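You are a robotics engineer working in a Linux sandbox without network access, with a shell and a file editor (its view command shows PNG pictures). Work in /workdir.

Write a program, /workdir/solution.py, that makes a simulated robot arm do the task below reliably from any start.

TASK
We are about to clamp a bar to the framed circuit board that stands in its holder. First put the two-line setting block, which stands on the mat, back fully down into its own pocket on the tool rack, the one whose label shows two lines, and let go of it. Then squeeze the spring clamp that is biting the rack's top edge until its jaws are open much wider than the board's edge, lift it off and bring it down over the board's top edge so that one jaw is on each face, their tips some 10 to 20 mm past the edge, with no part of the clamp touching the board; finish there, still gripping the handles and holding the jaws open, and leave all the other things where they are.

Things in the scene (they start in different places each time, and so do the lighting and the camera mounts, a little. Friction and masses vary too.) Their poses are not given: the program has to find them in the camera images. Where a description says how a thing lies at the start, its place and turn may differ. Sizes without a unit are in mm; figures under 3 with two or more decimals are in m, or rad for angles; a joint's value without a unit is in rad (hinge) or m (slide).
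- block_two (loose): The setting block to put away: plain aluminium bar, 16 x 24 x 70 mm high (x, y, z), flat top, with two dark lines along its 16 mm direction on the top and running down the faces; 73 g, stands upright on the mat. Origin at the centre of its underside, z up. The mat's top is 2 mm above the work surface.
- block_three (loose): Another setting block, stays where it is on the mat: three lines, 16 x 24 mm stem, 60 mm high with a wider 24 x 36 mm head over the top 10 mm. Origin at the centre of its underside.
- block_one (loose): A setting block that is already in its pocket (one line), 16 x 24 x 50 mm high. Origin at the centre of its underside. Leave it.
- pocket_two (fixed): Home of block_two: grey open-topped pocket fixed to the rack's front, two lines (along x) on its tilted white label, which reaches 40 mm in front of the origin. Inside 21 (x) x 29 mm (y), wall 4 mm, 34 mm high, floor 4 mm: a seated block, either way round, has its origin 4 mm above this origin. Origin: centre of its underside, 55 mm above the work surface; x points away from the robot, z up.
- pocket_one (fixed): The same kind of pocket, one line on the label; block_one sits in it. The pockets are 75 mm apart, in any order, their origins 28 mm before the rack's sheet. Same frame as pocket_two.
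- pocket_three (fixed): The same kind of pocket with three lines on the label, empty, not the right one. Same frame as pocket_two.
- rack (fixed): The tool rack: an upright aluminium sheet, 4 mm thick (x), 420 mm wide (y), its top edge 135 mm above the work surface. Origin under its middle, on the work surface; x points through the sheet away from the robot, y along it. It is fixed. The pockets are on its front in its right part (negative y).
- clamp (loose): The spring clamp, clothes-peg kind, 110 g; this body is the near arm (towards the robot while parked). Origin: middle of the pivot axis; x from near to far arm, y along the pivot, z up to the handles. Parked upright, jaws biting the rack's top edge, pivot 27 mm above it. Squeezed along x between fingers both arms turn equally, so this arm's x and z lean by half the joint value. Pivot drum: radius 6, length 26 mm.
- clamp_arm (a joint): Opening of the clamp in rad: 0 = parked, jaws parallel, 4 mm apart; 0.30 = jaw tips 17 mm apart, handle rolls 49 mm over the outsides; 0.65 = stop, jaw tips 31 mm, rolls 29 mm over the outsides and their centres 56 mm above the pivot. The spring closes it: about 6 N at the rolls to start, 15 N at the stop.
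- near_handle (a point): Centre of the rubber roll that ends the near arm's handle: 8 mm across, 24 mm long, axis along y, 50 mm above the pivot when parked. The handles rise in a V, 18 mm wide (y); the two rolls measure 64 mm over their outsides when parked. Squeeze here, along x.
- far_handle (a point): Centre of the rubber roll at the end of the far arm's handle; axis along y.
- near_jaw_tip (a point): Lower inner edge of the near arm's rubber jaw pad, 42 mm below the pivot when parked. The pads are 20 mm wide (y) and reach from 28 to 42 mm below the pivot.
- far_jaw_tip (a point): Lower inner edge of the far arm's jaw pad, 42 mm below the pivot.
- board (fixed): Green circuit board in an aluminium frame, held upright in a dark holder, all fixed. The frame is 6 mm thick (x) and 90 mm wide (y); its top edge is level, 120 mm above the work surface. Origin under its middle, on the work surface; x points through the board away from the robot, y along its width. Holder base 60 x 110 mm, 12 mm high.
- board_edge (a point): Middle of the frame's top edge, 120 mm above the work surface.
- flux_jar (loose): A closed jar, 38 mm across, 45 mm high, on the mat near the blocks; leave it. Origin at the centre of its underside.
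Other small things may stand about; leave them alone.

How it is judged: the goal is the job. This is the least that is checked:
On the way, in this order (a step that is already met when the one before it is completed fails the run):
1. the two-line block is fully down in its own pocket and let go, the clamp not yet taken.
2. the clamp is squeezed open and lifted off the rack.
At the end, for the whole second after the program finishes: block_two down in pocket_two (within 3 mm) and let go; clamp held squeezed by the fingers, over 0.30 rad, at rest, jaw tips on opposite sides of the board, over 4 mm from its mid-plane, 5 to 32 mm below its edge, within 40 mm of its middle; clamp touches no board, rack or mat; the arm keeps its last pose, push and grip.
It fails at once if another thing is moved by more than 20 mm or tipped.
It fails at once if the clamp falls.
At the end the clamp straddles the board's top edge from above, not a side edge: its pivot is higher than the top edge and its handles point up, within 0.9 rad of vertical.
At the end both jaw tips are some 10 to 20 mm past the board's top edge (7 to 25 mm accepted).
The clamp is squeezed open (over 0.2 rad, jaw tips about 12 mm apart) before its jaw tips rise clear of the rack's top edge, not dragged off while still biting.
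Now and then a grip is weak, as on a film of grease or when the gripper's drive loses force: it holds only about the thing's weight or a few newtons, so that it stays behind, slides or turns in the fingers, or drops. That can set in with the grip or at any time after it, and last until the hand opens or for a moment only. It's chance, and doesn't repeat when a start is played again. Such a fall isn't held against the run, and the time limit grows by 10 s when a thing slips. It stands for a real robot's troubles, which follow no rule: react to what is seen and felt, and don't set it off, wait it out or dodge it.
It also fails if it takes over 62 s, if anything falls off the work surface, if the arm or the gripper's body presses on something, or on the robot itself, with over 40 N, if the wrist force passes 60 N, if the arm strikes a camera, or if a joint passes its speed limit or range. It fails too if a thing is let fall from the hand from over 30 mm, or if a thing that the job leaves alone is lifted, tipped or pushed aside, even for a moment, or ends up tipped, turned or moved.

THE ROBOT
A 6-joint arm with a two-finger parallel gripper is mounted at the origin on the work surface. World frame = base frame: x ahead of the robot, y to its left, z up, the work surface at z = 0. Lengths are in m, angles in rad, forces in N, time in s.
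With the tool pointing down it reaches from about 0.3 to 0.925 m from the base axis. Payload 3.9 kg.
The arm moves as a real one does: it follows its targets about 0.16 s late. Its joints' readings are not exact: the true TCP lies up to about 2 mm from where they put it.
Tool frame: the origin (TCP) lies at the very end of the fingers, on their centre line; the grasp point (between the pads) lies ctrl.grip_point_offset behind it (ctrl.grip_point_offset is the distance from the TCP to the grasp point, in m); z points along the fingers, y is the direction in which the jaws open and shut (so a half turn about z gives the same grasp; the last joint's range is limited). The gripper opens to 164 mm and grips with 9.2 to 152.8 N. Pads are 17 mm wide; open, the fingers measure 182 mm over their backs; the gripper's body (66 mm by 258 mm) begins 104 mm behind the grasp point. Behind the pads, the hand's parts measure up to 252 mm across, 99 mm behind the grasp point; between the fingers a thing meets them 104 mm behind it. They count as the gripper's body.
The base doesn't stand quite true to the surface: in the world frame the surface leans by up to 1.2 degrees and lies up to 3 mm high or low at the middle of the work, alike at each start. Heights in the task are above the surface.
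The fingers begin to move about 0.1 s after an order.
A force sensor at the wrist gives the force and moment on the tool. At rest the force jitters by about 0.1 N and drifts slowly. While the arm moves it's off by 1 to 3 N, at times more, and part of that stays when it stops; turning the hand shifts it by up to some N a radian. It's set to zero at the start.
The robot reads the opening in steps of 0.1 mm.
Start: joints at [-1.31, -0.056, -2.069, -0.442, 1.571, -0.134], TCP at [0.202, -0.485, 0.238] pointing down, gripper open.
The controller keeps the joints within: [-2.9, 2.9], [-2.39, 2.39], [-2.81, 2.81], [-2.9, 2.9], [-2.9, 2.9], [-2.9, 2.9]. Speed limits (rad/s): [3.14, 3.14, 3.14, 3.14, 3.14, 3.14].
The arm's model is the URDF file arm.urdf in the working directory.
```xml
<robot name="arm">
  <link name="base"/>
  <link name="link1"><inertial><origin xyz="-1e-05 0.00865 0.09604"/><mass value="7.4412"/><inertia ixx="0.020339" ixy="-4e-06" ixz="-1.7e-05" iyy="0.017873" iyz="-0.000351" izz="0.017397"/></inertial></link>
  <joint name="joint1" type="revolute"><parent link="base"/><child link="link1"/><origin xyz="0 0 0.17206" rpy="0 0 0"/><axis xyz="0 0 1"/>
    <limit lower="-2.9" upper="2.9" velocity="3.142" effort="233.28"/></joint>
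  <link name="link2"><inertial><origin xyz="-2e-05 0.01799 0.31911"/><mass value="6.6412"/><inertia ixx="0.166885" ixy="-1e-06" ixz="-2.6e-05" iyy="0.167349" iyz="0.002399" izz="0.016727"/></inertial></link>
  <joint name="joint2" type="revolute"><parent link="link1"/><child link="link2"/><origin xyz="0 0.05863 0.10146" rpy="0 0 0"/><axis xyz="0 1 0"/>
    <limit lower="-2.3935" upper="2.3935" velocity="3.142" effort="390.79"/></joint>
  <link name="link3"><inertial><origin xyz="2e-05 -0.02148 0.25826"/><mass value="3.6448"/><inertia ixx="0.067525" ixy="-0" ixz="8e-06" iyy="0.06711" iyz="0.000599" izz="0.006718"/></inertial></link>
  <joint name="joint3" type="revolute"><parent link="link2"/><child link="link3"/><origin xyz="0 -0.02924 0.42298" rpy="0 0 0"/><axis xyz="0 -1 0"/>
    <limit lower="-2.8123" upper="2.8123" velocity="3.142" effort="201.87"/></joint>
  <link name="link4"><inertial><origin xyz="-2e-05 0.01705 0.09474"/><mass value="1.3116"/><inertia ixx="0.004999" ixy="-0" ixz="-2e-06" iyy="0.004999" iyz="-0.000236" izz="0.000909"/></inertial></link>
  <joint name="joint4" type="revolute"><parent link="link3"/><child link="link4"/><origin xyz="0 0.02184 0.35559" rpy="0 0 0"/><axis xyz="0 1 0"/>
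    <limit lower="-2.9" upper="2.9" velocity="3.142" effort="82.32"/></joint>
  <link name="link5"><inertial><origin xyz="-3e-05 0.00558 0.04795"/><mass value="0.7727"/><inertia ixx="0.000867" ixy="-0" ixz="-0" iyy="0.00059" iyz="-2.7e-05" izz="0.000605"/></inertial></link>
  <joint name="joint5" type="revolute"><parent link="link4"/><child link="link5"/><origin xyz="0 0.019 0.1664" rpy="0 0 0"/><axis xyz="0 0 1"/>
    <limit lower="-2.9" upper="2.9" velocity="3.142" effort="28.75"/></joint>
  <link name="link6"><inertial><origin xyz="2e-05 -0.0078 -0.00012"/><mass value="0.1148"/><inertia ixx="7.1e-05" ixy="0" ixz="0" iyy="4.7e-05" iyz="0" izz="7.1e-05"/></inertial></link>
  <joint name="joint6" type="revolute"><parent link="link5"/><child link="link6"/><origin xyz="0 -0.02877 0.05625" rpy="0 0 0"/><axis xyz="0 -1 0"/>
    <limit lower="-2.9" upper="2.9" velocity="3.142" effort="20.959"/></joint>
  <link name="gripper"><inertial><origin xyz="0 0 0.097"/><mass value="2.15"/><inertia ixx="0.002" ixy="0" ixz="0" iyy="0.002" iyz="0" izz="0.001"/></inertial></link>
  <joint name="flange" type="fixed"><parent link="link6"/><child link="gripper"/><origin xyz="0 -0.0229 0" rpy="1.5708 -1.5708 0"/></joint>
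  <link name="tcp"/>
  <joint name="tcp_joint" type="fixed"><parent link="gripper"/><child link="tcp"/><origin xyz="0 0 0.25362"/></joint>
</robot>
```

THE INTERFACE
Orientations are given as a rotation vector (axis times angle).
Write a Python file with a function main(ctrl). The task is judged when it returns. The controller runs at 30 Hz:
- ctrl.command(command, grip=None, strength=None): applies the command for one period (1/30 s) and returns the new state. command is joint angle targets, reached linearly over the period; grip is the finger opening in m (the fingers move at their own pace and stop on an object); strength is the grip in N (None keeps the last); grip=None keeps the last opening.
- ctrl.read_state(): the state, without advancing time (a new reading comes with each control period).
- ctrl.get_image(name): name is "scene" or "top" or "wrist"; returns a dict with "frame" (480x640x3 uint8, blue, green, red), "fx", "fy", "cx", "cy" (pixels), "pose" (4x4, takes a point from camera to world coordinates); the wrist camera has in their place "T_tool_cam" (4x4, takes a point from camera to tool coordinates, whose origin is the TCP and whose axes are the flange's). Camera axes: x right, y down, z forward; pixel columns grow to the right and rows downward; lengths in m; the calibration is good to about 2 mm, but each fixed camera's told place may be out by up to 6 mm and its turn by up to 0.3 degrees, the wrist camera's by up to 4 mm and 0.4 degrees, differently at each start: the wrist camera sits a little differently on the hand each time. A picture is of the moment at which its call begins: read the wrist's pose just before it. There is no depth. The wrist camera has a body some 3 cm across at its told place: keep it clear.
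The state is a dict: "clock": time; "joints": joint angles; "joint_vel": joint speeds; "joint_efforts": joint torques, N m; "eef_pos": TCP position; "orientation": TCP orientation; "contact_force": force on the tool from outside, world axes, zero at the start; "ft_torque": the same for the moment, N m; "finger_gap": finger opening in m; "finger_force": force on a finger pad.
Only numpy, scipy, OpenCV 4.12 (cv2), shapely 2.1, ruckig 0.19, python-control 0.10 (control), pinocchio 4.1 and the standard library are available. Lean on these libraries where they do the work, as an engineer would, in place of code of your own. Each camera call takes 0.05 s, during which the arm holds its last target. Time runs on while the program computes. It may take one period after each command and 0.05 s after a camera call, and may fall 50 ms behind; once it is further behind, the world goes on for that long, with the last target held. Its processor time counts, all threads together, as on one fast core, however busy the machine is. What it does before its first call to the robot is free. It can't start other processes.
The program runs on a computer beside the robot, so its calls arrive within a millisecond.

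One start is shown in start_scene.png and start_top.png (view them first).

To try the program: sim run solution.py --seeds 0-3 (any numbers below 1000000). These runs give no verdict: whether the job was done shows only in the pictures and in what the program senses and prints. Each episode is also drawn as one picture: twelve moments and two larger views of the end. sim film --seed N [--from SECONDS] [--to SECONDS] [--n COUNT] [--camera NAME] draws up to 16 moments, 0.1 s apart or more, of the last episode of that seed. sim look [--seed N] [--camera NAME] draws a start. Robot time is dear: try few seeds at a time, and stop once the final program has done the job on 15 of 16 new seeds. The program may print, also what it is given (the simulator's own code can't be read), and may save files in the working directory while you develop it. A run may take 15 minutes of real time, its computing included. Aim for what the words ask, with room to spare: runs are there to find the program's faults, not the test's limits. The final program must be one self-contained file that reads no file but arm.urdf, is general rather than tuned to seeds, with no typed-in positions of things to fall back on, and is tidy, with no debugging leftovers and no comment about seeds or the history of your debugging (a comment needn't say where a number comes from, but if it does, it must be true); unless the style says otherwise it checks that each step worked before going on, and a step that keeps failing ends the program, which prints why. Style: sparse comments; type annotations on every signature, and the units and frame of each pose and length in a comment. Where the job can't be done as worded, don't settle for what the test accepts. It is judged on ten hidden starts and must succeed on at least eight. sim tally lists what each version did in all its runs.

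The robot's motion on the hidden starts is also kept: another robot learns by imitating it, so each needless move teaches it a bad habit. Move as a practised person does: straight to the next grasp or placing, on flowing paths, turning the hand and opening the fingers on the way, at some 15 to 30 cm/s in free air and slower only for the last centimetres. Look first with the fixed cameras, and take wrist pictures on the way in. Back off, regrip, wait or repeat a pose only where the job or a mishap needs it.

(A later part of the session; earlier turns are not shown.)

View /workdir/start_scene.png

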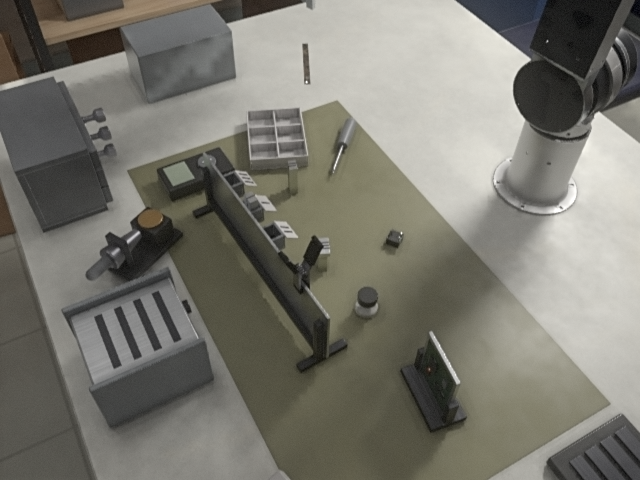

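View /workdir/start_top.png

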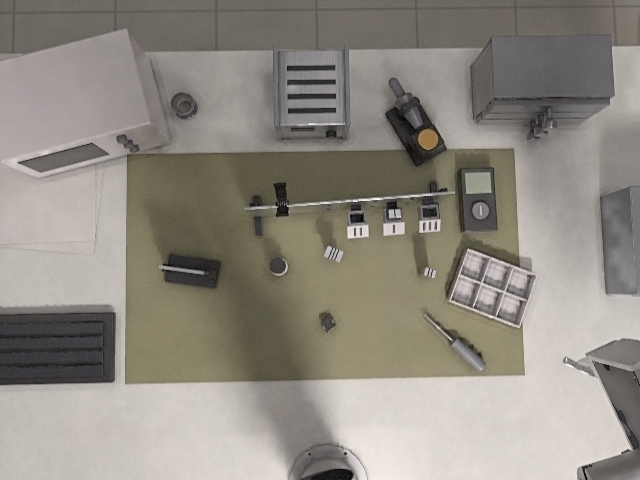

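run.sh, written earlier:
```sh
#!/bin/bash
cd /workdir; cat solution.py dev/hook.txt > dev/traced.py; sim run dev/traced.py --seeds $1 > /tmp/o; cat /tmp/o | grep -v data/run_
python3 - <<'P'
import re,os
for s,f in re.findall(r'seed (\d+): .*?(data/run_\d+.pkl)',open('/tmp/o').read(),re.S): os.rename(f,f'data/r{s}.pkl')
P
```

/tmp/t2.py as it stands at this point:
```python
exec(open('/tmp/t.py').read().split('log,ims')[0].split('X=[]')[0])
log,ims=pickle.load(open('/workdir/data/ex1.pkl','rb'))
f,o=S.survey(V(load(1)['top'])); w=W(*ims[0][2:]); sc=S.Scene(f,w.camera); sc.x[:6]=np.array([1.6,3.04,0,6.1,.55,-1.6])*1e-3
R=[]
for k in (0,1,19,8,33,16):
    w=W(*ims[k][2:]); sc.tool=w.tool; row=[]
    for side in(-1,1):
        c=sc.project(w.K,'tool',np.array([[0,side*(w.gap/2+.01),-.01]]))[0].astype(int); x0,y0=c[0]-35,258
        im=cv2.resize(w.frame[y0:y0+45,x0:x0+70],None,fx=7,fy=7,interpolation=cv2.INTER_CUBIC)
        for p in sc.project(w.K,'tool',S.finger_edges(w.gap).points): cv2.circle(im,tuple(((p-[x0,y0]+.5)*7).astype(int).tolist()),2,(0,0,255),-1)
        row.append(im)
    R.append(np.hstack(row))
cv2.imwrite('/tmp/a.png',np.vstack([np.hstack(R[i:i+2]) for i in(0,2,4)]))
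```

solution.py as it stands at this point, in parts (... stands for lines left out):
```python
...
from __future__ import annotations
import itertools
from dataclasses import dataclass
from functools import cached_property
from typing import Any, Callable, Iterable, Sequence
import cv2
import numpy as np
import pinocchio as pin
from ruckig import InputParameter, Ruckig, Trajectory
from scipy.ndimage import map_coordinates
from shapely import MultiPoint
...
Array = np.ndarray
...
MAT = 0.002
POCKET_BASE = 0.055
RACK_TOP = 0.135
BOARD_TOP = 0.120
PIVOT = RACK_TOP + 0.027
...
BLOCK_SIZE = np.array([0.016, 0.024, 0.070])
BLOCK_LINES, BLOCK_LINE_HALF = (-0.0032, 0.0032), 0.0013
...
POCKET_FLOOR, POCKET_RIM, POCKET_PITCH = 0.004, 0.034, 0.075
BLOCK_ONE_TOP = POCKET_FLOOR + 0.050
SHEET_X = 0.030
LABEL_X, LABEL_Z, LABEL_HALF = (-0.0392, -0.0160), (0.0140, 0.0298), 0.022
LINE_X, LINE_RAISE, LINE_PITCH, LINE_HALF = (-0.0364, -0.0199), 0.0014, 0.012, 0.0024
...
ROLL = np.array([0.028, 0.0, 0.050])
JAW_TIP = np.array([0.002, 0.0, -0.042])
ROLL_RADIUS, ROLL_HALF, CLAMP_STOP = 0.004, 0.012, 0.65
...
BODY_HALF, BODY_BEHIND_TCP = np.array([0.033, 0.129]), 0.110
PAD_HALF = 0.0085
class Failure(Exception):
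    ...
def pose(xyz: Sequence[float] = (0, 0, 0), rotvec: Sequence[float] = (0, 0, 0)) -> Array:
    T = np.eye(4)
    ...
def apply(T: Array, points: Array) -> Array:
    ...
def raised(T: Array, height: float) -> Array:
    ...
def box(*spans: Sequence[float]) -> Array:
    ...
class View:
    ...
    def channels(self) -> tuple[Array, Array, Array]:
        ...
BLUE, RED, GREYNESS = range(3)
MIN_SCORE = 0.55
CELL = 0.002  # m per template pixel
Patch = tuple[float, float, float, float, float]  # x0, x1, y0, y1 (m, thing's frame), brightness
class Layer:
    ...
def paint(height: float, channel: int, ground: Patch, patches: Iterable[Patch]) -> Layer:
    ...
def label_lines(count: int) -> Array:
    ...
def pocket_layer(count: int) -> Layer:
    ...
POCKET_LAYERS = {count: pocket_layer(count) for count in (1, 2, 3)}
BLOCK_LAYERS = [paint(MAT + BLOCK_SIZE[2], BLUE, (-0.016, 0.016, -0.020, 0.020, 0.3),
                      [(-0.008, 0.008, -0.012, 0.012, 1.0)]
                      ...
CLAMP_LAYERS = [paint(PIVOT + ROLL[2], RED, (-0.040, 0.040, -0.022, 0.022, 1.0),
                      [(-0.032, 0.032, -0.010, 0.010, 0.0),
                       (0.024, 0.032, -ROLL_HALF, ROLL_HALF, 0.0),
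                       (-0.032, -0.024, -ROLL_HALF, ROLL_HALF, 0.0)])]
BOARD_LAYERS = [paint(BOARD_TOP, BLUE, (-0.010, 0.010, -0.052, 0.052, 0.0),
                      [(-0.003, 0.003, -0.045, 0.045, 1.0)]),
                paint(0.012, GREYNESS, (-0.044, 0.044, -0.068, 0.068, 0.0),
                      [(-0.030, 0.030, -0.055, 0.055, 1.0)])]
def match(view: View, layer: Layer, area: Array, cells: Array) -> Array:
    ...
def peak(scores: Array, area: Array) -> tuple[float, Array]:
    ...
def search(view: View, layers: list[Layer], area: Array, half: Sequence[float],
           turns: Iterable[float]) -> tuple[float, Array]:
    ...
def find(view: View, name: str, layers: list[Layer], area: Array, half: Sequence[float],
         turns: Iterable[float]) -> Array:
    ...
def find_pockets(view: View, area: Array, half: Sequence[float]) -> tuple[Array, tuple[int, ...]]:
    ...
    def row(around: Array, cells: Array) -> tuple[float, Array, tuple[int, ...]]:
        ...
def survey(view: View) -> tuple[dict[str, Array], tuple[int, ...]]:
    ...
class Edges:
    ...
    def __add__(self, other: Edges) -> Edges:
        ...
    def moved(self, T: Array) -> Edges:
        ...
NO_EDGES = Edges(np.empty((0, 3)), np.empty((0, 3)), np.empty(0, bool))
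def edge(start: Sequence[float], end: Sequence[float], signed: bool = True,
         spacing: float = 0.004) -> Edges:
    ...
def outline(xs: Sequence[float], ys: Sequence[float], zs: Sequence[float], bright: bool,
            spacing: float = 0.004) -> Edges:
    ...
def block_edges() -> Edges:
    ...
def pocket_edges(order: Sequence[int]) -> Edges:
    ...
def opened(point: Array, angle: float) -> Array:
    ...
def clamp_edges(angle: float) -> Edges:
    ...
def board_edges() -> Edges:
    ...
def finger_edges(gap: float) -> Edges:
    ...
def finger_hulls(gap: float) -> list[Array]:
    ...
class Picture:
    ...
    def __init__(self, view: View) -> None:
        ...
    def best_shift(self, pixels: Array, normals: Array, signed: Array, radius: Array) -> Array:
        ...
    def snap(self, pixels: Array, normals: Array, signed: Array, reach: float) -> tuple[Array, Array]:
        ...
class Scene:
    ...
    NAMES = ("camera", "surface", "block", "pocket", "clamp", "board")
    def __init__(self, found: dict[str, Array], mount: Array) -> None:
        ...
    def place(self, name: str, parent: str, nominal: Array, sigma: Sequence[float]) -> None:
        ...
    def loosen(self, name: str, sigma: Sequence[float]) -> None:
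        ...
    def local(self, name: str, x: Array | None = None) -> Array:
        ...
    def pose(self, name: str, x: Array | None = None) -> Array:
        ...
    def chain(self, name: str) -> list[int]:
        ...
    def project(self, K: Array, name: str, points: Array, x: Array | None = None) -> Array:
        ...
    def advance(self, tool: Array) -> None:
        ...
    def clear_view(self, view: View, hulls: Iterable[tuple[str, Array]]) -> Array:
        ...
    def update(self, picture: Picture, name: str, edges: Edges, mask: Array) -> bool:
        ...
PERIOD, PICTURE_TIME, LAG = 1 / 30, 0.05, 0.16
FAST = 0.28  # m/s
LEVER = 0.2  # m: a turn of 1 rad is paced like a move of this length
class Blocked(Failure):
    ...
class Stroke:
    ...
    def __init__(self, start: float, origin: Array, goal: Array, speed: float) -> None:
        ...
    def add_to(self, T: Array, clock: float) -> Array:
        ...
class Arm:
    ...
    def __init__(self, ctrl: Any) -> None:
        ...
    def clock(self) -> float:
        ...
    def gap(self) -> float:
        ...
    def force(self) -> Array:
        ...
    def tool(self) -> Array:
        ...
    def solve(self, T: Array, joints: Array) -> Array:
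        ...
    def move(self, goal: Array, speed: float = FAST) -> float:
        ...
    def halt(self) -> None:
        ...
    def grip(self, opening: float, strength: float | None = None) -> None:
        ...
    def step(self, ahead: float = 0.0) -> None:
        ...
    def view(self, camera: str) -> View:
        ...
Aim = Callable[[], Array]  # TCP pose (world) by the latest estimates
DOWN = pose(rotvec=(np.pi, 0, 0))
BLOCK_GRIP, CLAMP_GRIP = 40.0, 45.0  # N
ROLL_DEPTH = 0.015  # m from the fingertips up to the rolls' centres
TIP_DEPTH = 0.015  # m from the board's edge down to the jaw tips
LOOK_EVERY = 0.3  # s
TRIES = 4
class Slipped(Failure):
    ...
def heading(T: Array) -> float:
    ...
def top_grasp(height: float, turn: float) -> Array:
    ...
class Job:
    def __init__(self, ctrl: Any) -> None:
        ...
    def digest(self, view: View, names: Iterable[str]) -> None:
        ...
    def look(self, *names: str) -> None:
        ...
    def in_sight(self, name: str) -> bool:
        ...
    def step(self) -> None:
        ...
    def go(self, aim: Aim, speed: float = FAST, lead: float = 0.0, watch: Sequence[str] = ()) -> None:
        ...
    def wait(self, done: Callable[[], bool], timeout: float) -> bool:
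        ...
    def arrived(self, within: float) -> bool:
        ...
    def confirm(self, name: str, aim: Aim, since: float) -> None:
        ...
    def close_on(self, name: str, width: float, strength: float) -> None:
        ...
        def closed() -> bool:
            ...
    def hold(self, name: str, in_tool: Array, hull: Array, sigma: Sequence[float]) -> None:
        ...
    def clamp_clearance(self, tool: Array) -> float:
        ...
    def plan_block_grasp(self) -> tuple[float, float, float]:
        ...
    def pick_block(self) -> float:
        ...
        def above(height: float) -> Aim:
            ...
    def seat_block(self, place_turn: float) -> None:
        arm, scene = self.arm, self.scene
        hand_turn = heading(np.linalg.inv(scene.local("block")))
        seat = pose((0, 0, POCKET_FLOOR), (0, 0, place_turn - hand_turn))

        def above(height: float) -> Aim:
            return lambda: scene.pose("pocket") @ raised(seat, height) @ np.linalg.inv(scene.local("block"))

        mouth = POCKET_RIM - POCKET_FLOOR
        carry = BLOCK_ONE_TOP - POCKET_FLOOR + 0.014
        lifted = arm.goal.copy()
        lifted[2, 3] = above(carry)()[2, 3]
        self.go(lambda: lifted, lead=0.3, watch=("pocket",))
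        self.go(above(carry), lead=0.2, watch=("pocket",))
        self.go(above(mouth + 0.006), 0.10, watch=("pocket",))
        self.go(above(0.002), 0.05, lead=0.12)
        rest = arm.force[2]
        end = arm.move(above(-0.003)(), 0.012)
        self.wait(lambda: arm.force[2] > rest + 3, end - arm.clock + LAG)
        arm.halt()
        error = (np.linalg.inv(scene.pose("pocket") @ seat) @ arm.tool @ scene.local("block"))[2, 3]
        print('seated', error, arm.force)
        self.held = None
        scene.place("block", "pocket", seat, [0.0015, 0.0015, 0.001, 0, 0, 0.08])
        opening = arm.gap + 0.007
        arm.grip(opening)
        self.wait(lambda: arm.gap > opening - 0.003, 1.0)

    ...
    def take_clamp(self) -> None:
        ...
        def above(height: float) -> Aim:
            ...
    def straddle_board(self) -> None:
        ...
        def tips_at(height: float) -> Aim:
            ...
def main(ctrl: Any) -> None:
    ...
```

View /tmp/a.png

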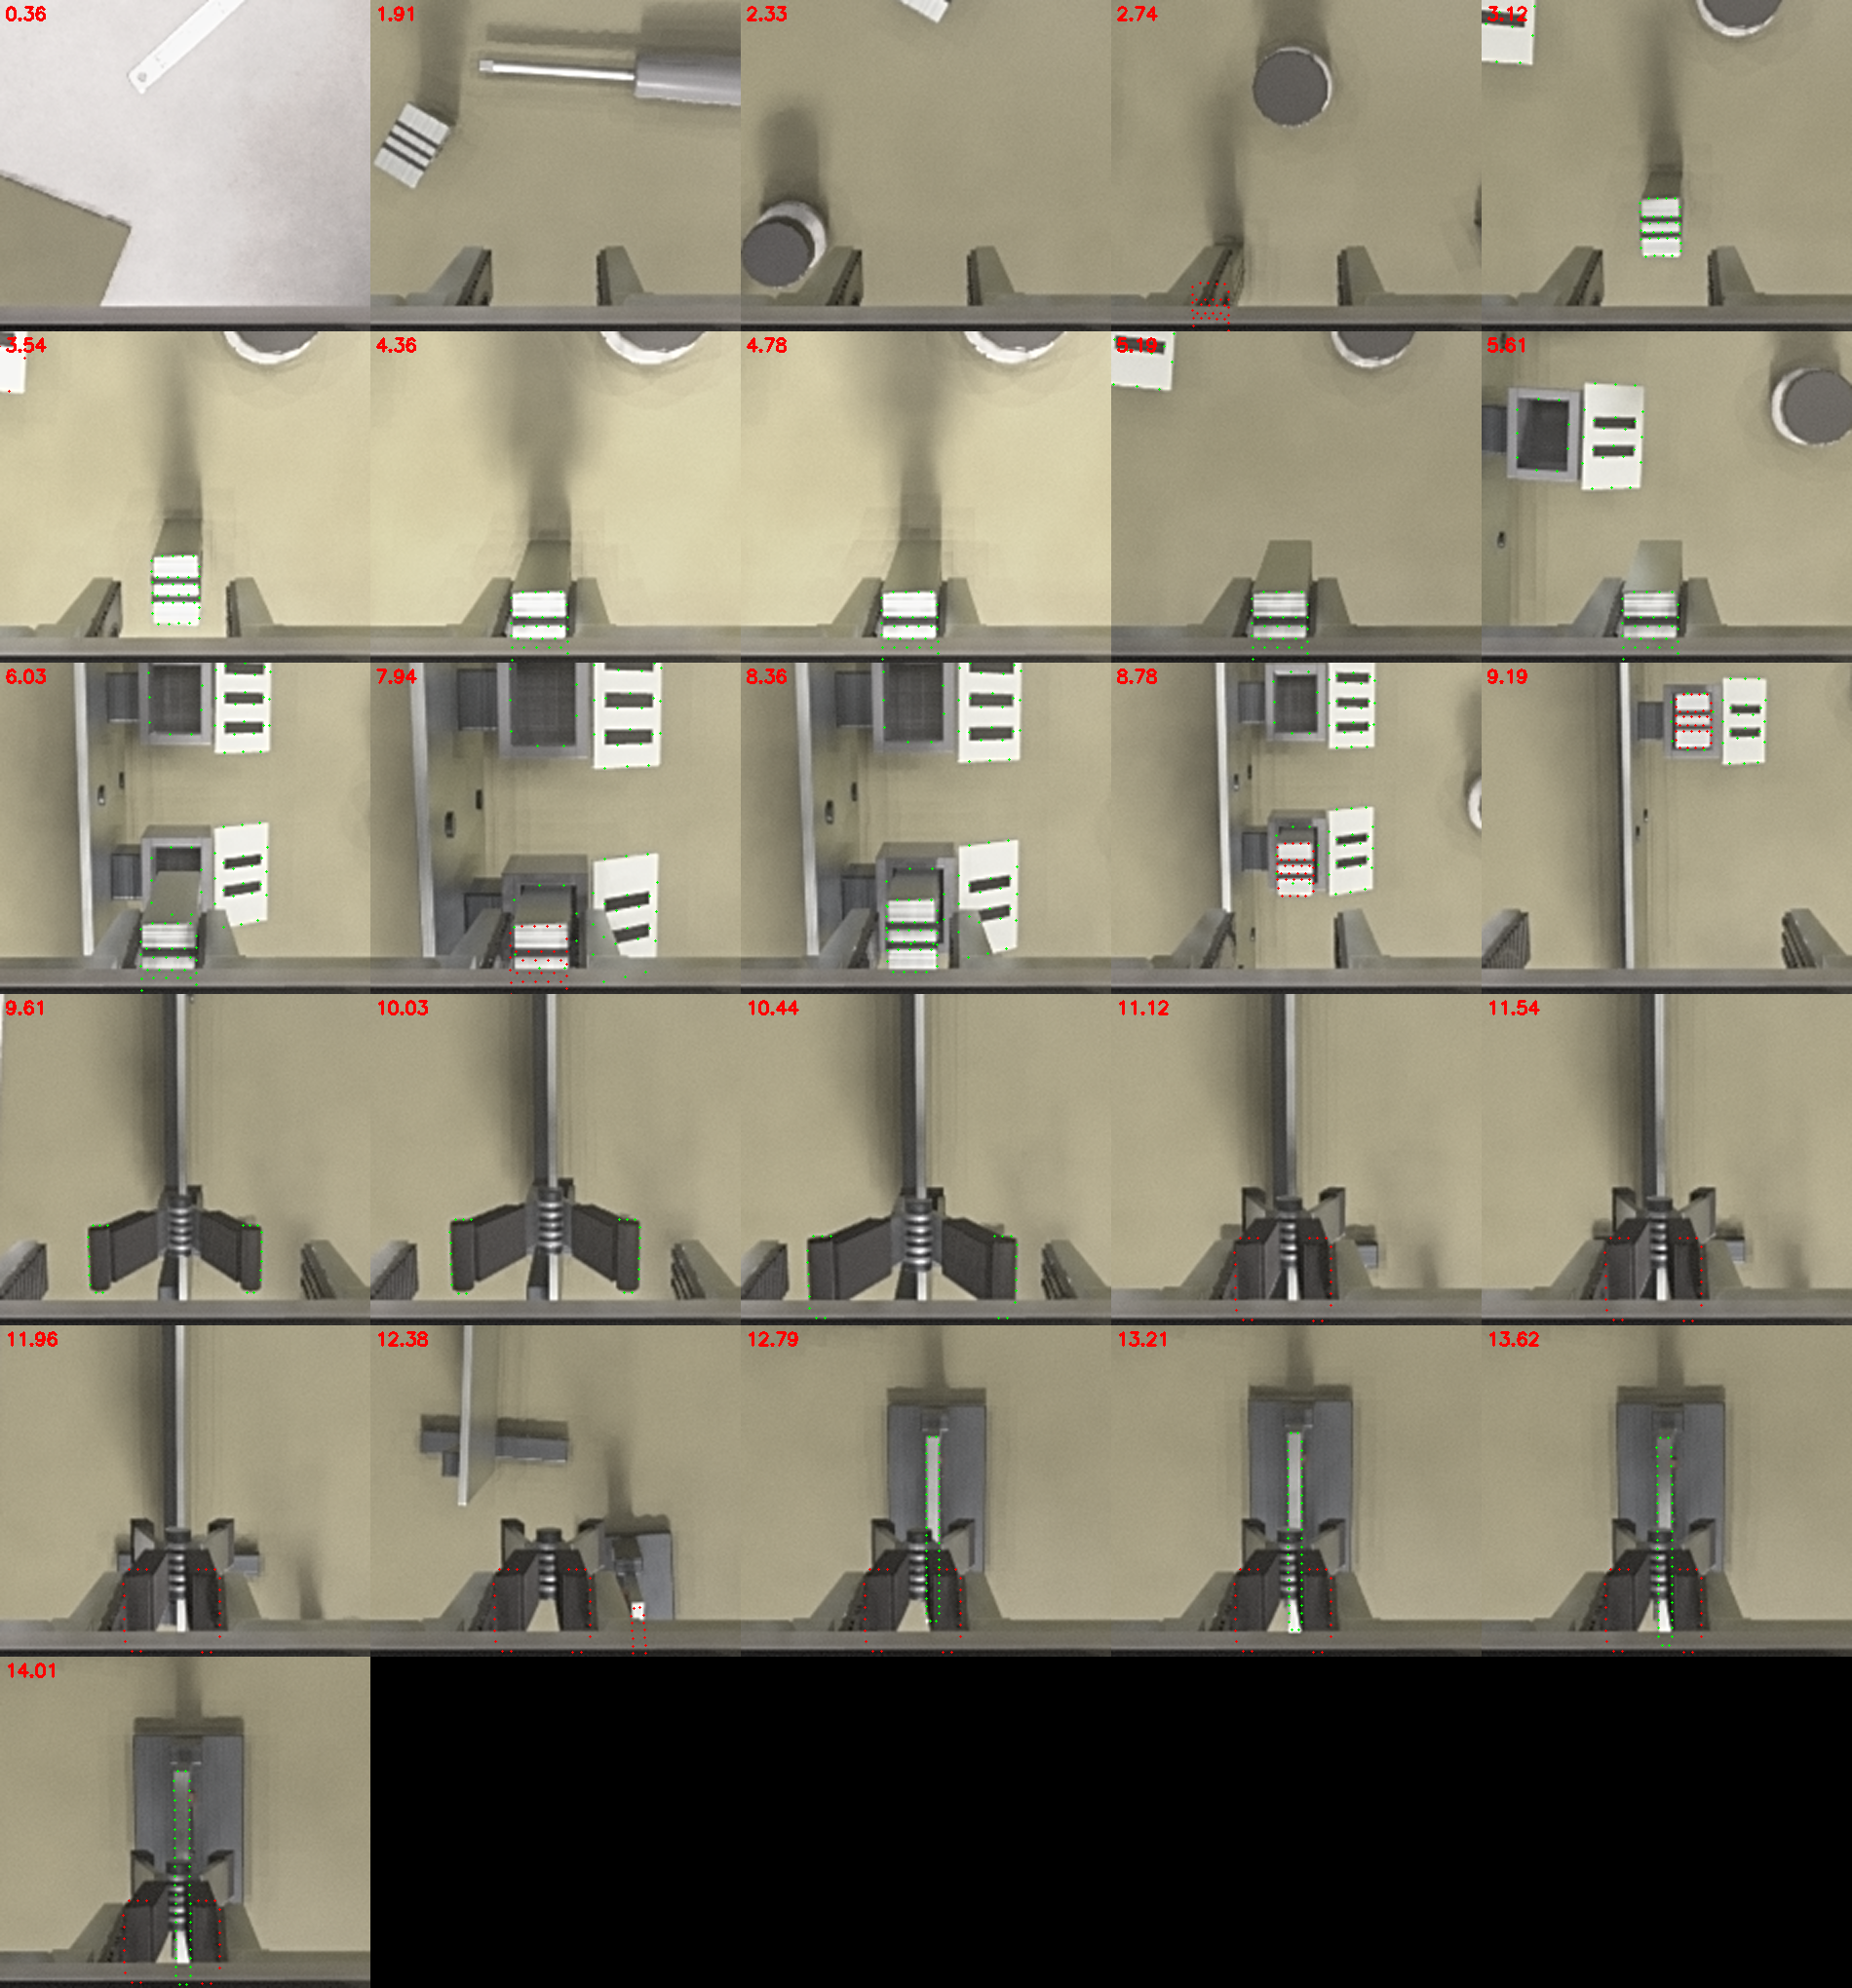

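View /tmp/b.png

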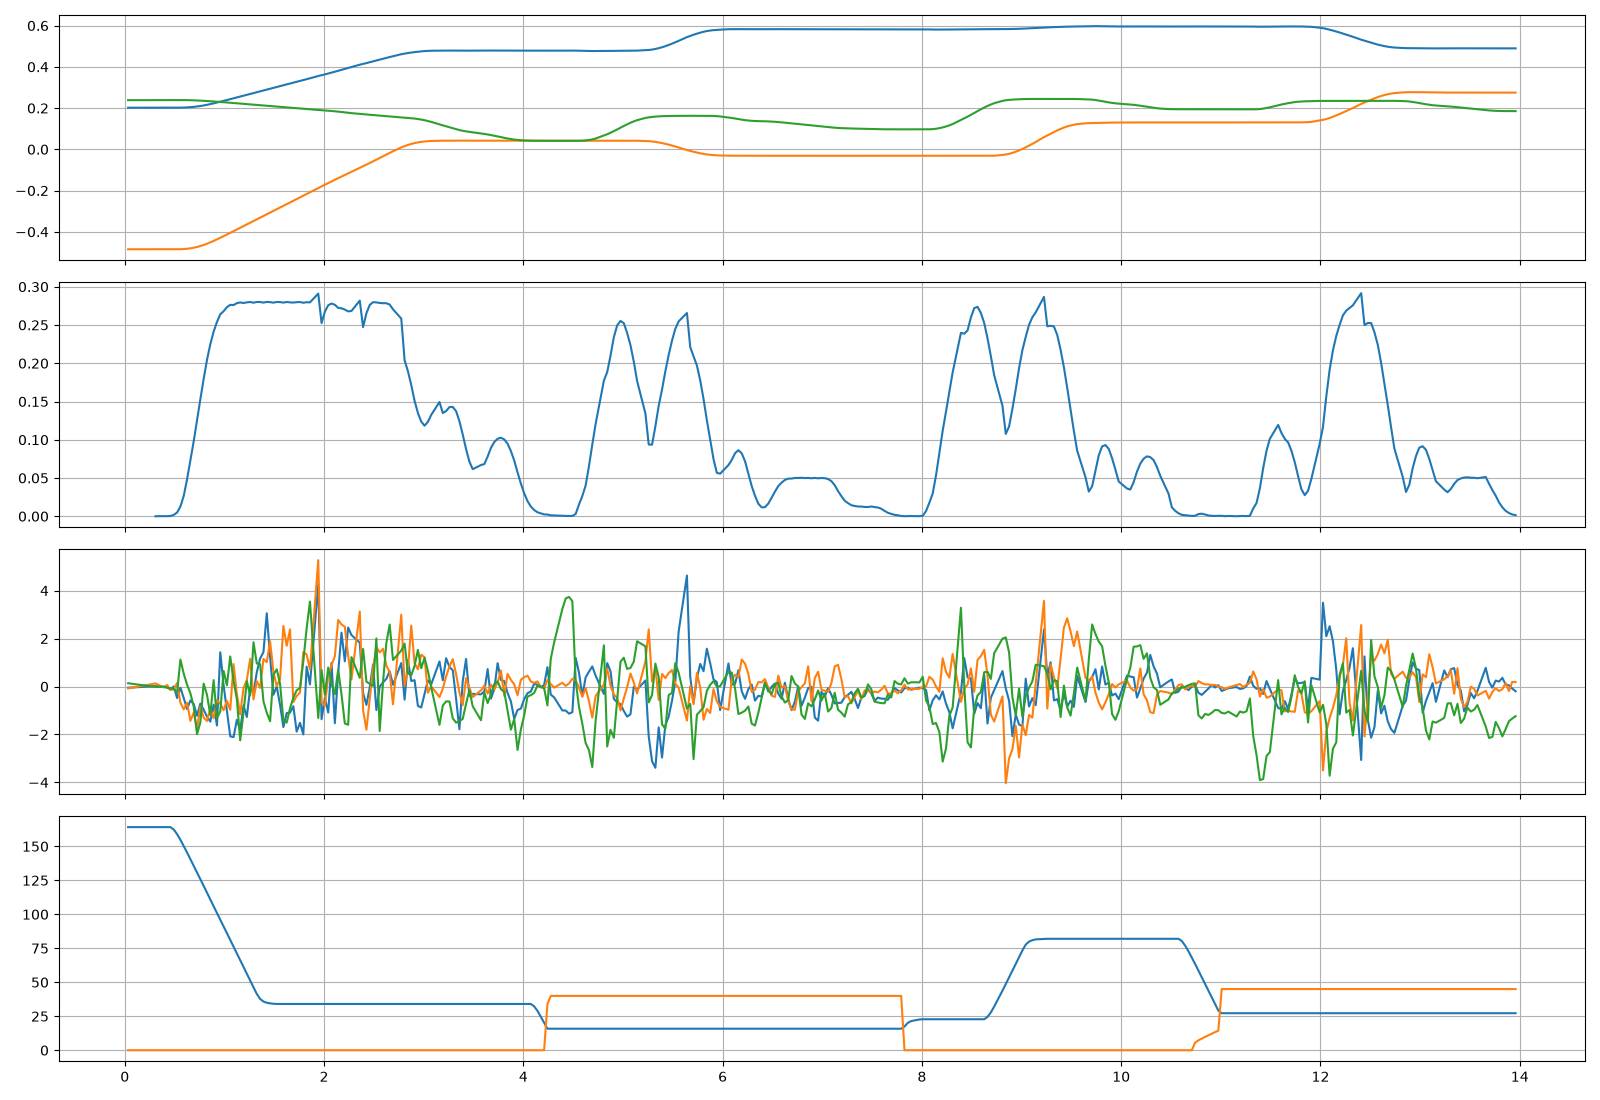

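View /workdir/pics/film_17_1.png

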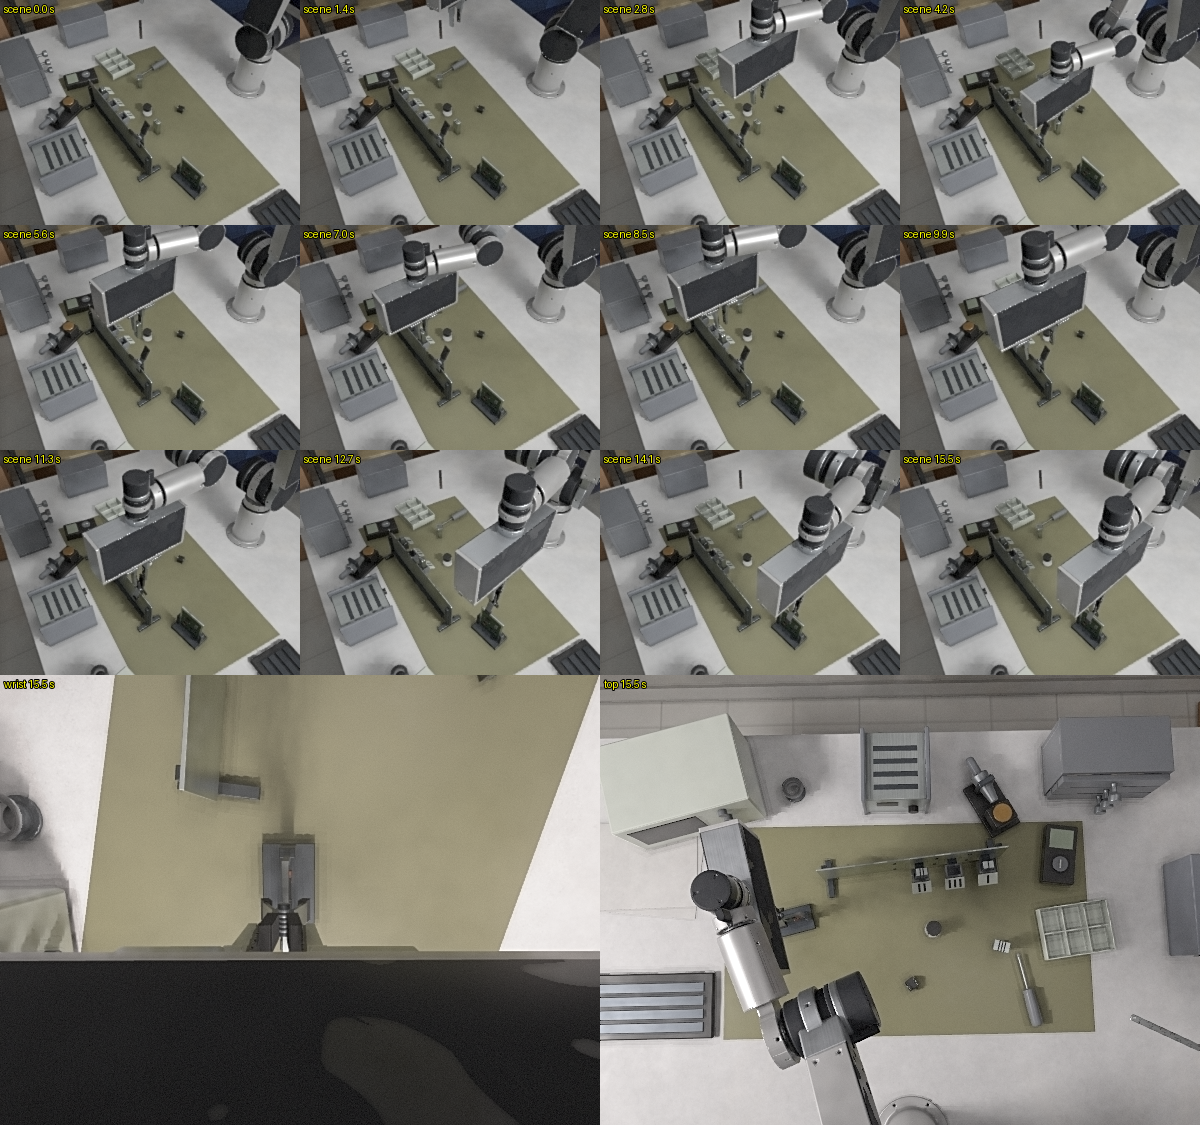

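```bash
cd /workdir; sed -i 's/above(-0.003)(), 0.012/above(-0.007)(), 0.012/' solution.py; dev/run.sh 2-7; python3 - <<'E'
import pickle,cv2,numpy as np
log,ims,D=pickle.load(open('/workdir/data/r1.pkl','rb'))
z=lambda f,x,y,w,h,k:cv2.resize(f[y:y+h,x:x+w],None,fx=k,fy=k,interpolation=cv2.INTER_CUBIC)
g=lambda f:(255*(f/255.)**.6).astype('u1')
cv2.imwrite('/tmp/a.png',np.hstack([g(z(D[-5]['frame'],260,215,80,90,8)),g(z(D[-1]['frame'],260,215,80,90,8)),g(z(ims[-3][2]['frame'],375,295,80,90,8))]))
E
```

View /tmp/a.png

```text
seed 2: ran (16.5 s, 0.27 s of it while the program computed)
  peaks (forces smoothed over 0.04 s; joint_speed as a share of its limit): {'wrist_N': 3.62, 'joint_speed': 0.65}
  printed:
    seated -0.0003557204345768991 [-0.04540975  0.06188271  2.04971838]
    Done.
seed 3: ran (16.1 s, 0.23 s of it while the program computed)
  peaks (forces smoothed over 0.04 s; joint_speed as a share of its limit): {'wrist_N': 10.22, 'joint_speed': 0.6}
  printed:
    seated 0.003929233454864511 [-5.41129228  1.46306117 10.53775527]
    Done.
seed 4: ran (17.42 s, 0.2 s of it while the program computed)
  peaks (forces smoothed over 0.04 s; joint_speed as a share of its limit): {'wrist_N': 4.99, 'joint_speed': 0.42}
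  printed:
    seated -0.005522230335559618 [-1.34498546  0.02410967  5.55261545]
    Done.
seed 5: ran (16.32 s, 0.22 s of it while the program computed)
  peaks (forces smoothed over 0.04 s; joint_speed as a share of its limit): {'wrist_N': 7.88, 'joint_speed': 0.62}
  printed:
    seated -0.0013529839880596778 [-0.52515392  0.16316784  5.33985641]
    Done.
seed 6: ran (14.82 s, 0.21 s of it while the program computed)
  peaks (forces smoothed over 0.04 s; joint_speed as a share of its limit): {'wrist_N': 6.49, 'joint_speed': 0.34}
  printed:
    seated -0.0003838553128332825 [-2.35806589  0.75915868  5.65267875]
    Done.
seed 7: ran (15.17 s, 0.22 s of it while the program computed)
  peaks (forces smoothed over 0.04 s; joint_speed as a share of its limit): {'wrist_N': 7.75, 'joint_speed': 0.35}
  printed:
    seated -0.00174238926866499 [-1.10126659  0.49448196  5.11583634]
    Done.
seed 2 drawn, picture: /workdir/pics/film_23_2.png
seed 3 drawn, picture: /workdir/pics/film_23_3.png
seed 4 drawn, picture: /workdir/pics/film_23_4.png
seed 5 drawn, picture: /workdir/pics/film_23_5.png
seed 6 drawn, picture: /workdir/pics/film_23_6.png
seed 7 drawn, picture: /workdir/pics/film_23_7.png
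6 run
```

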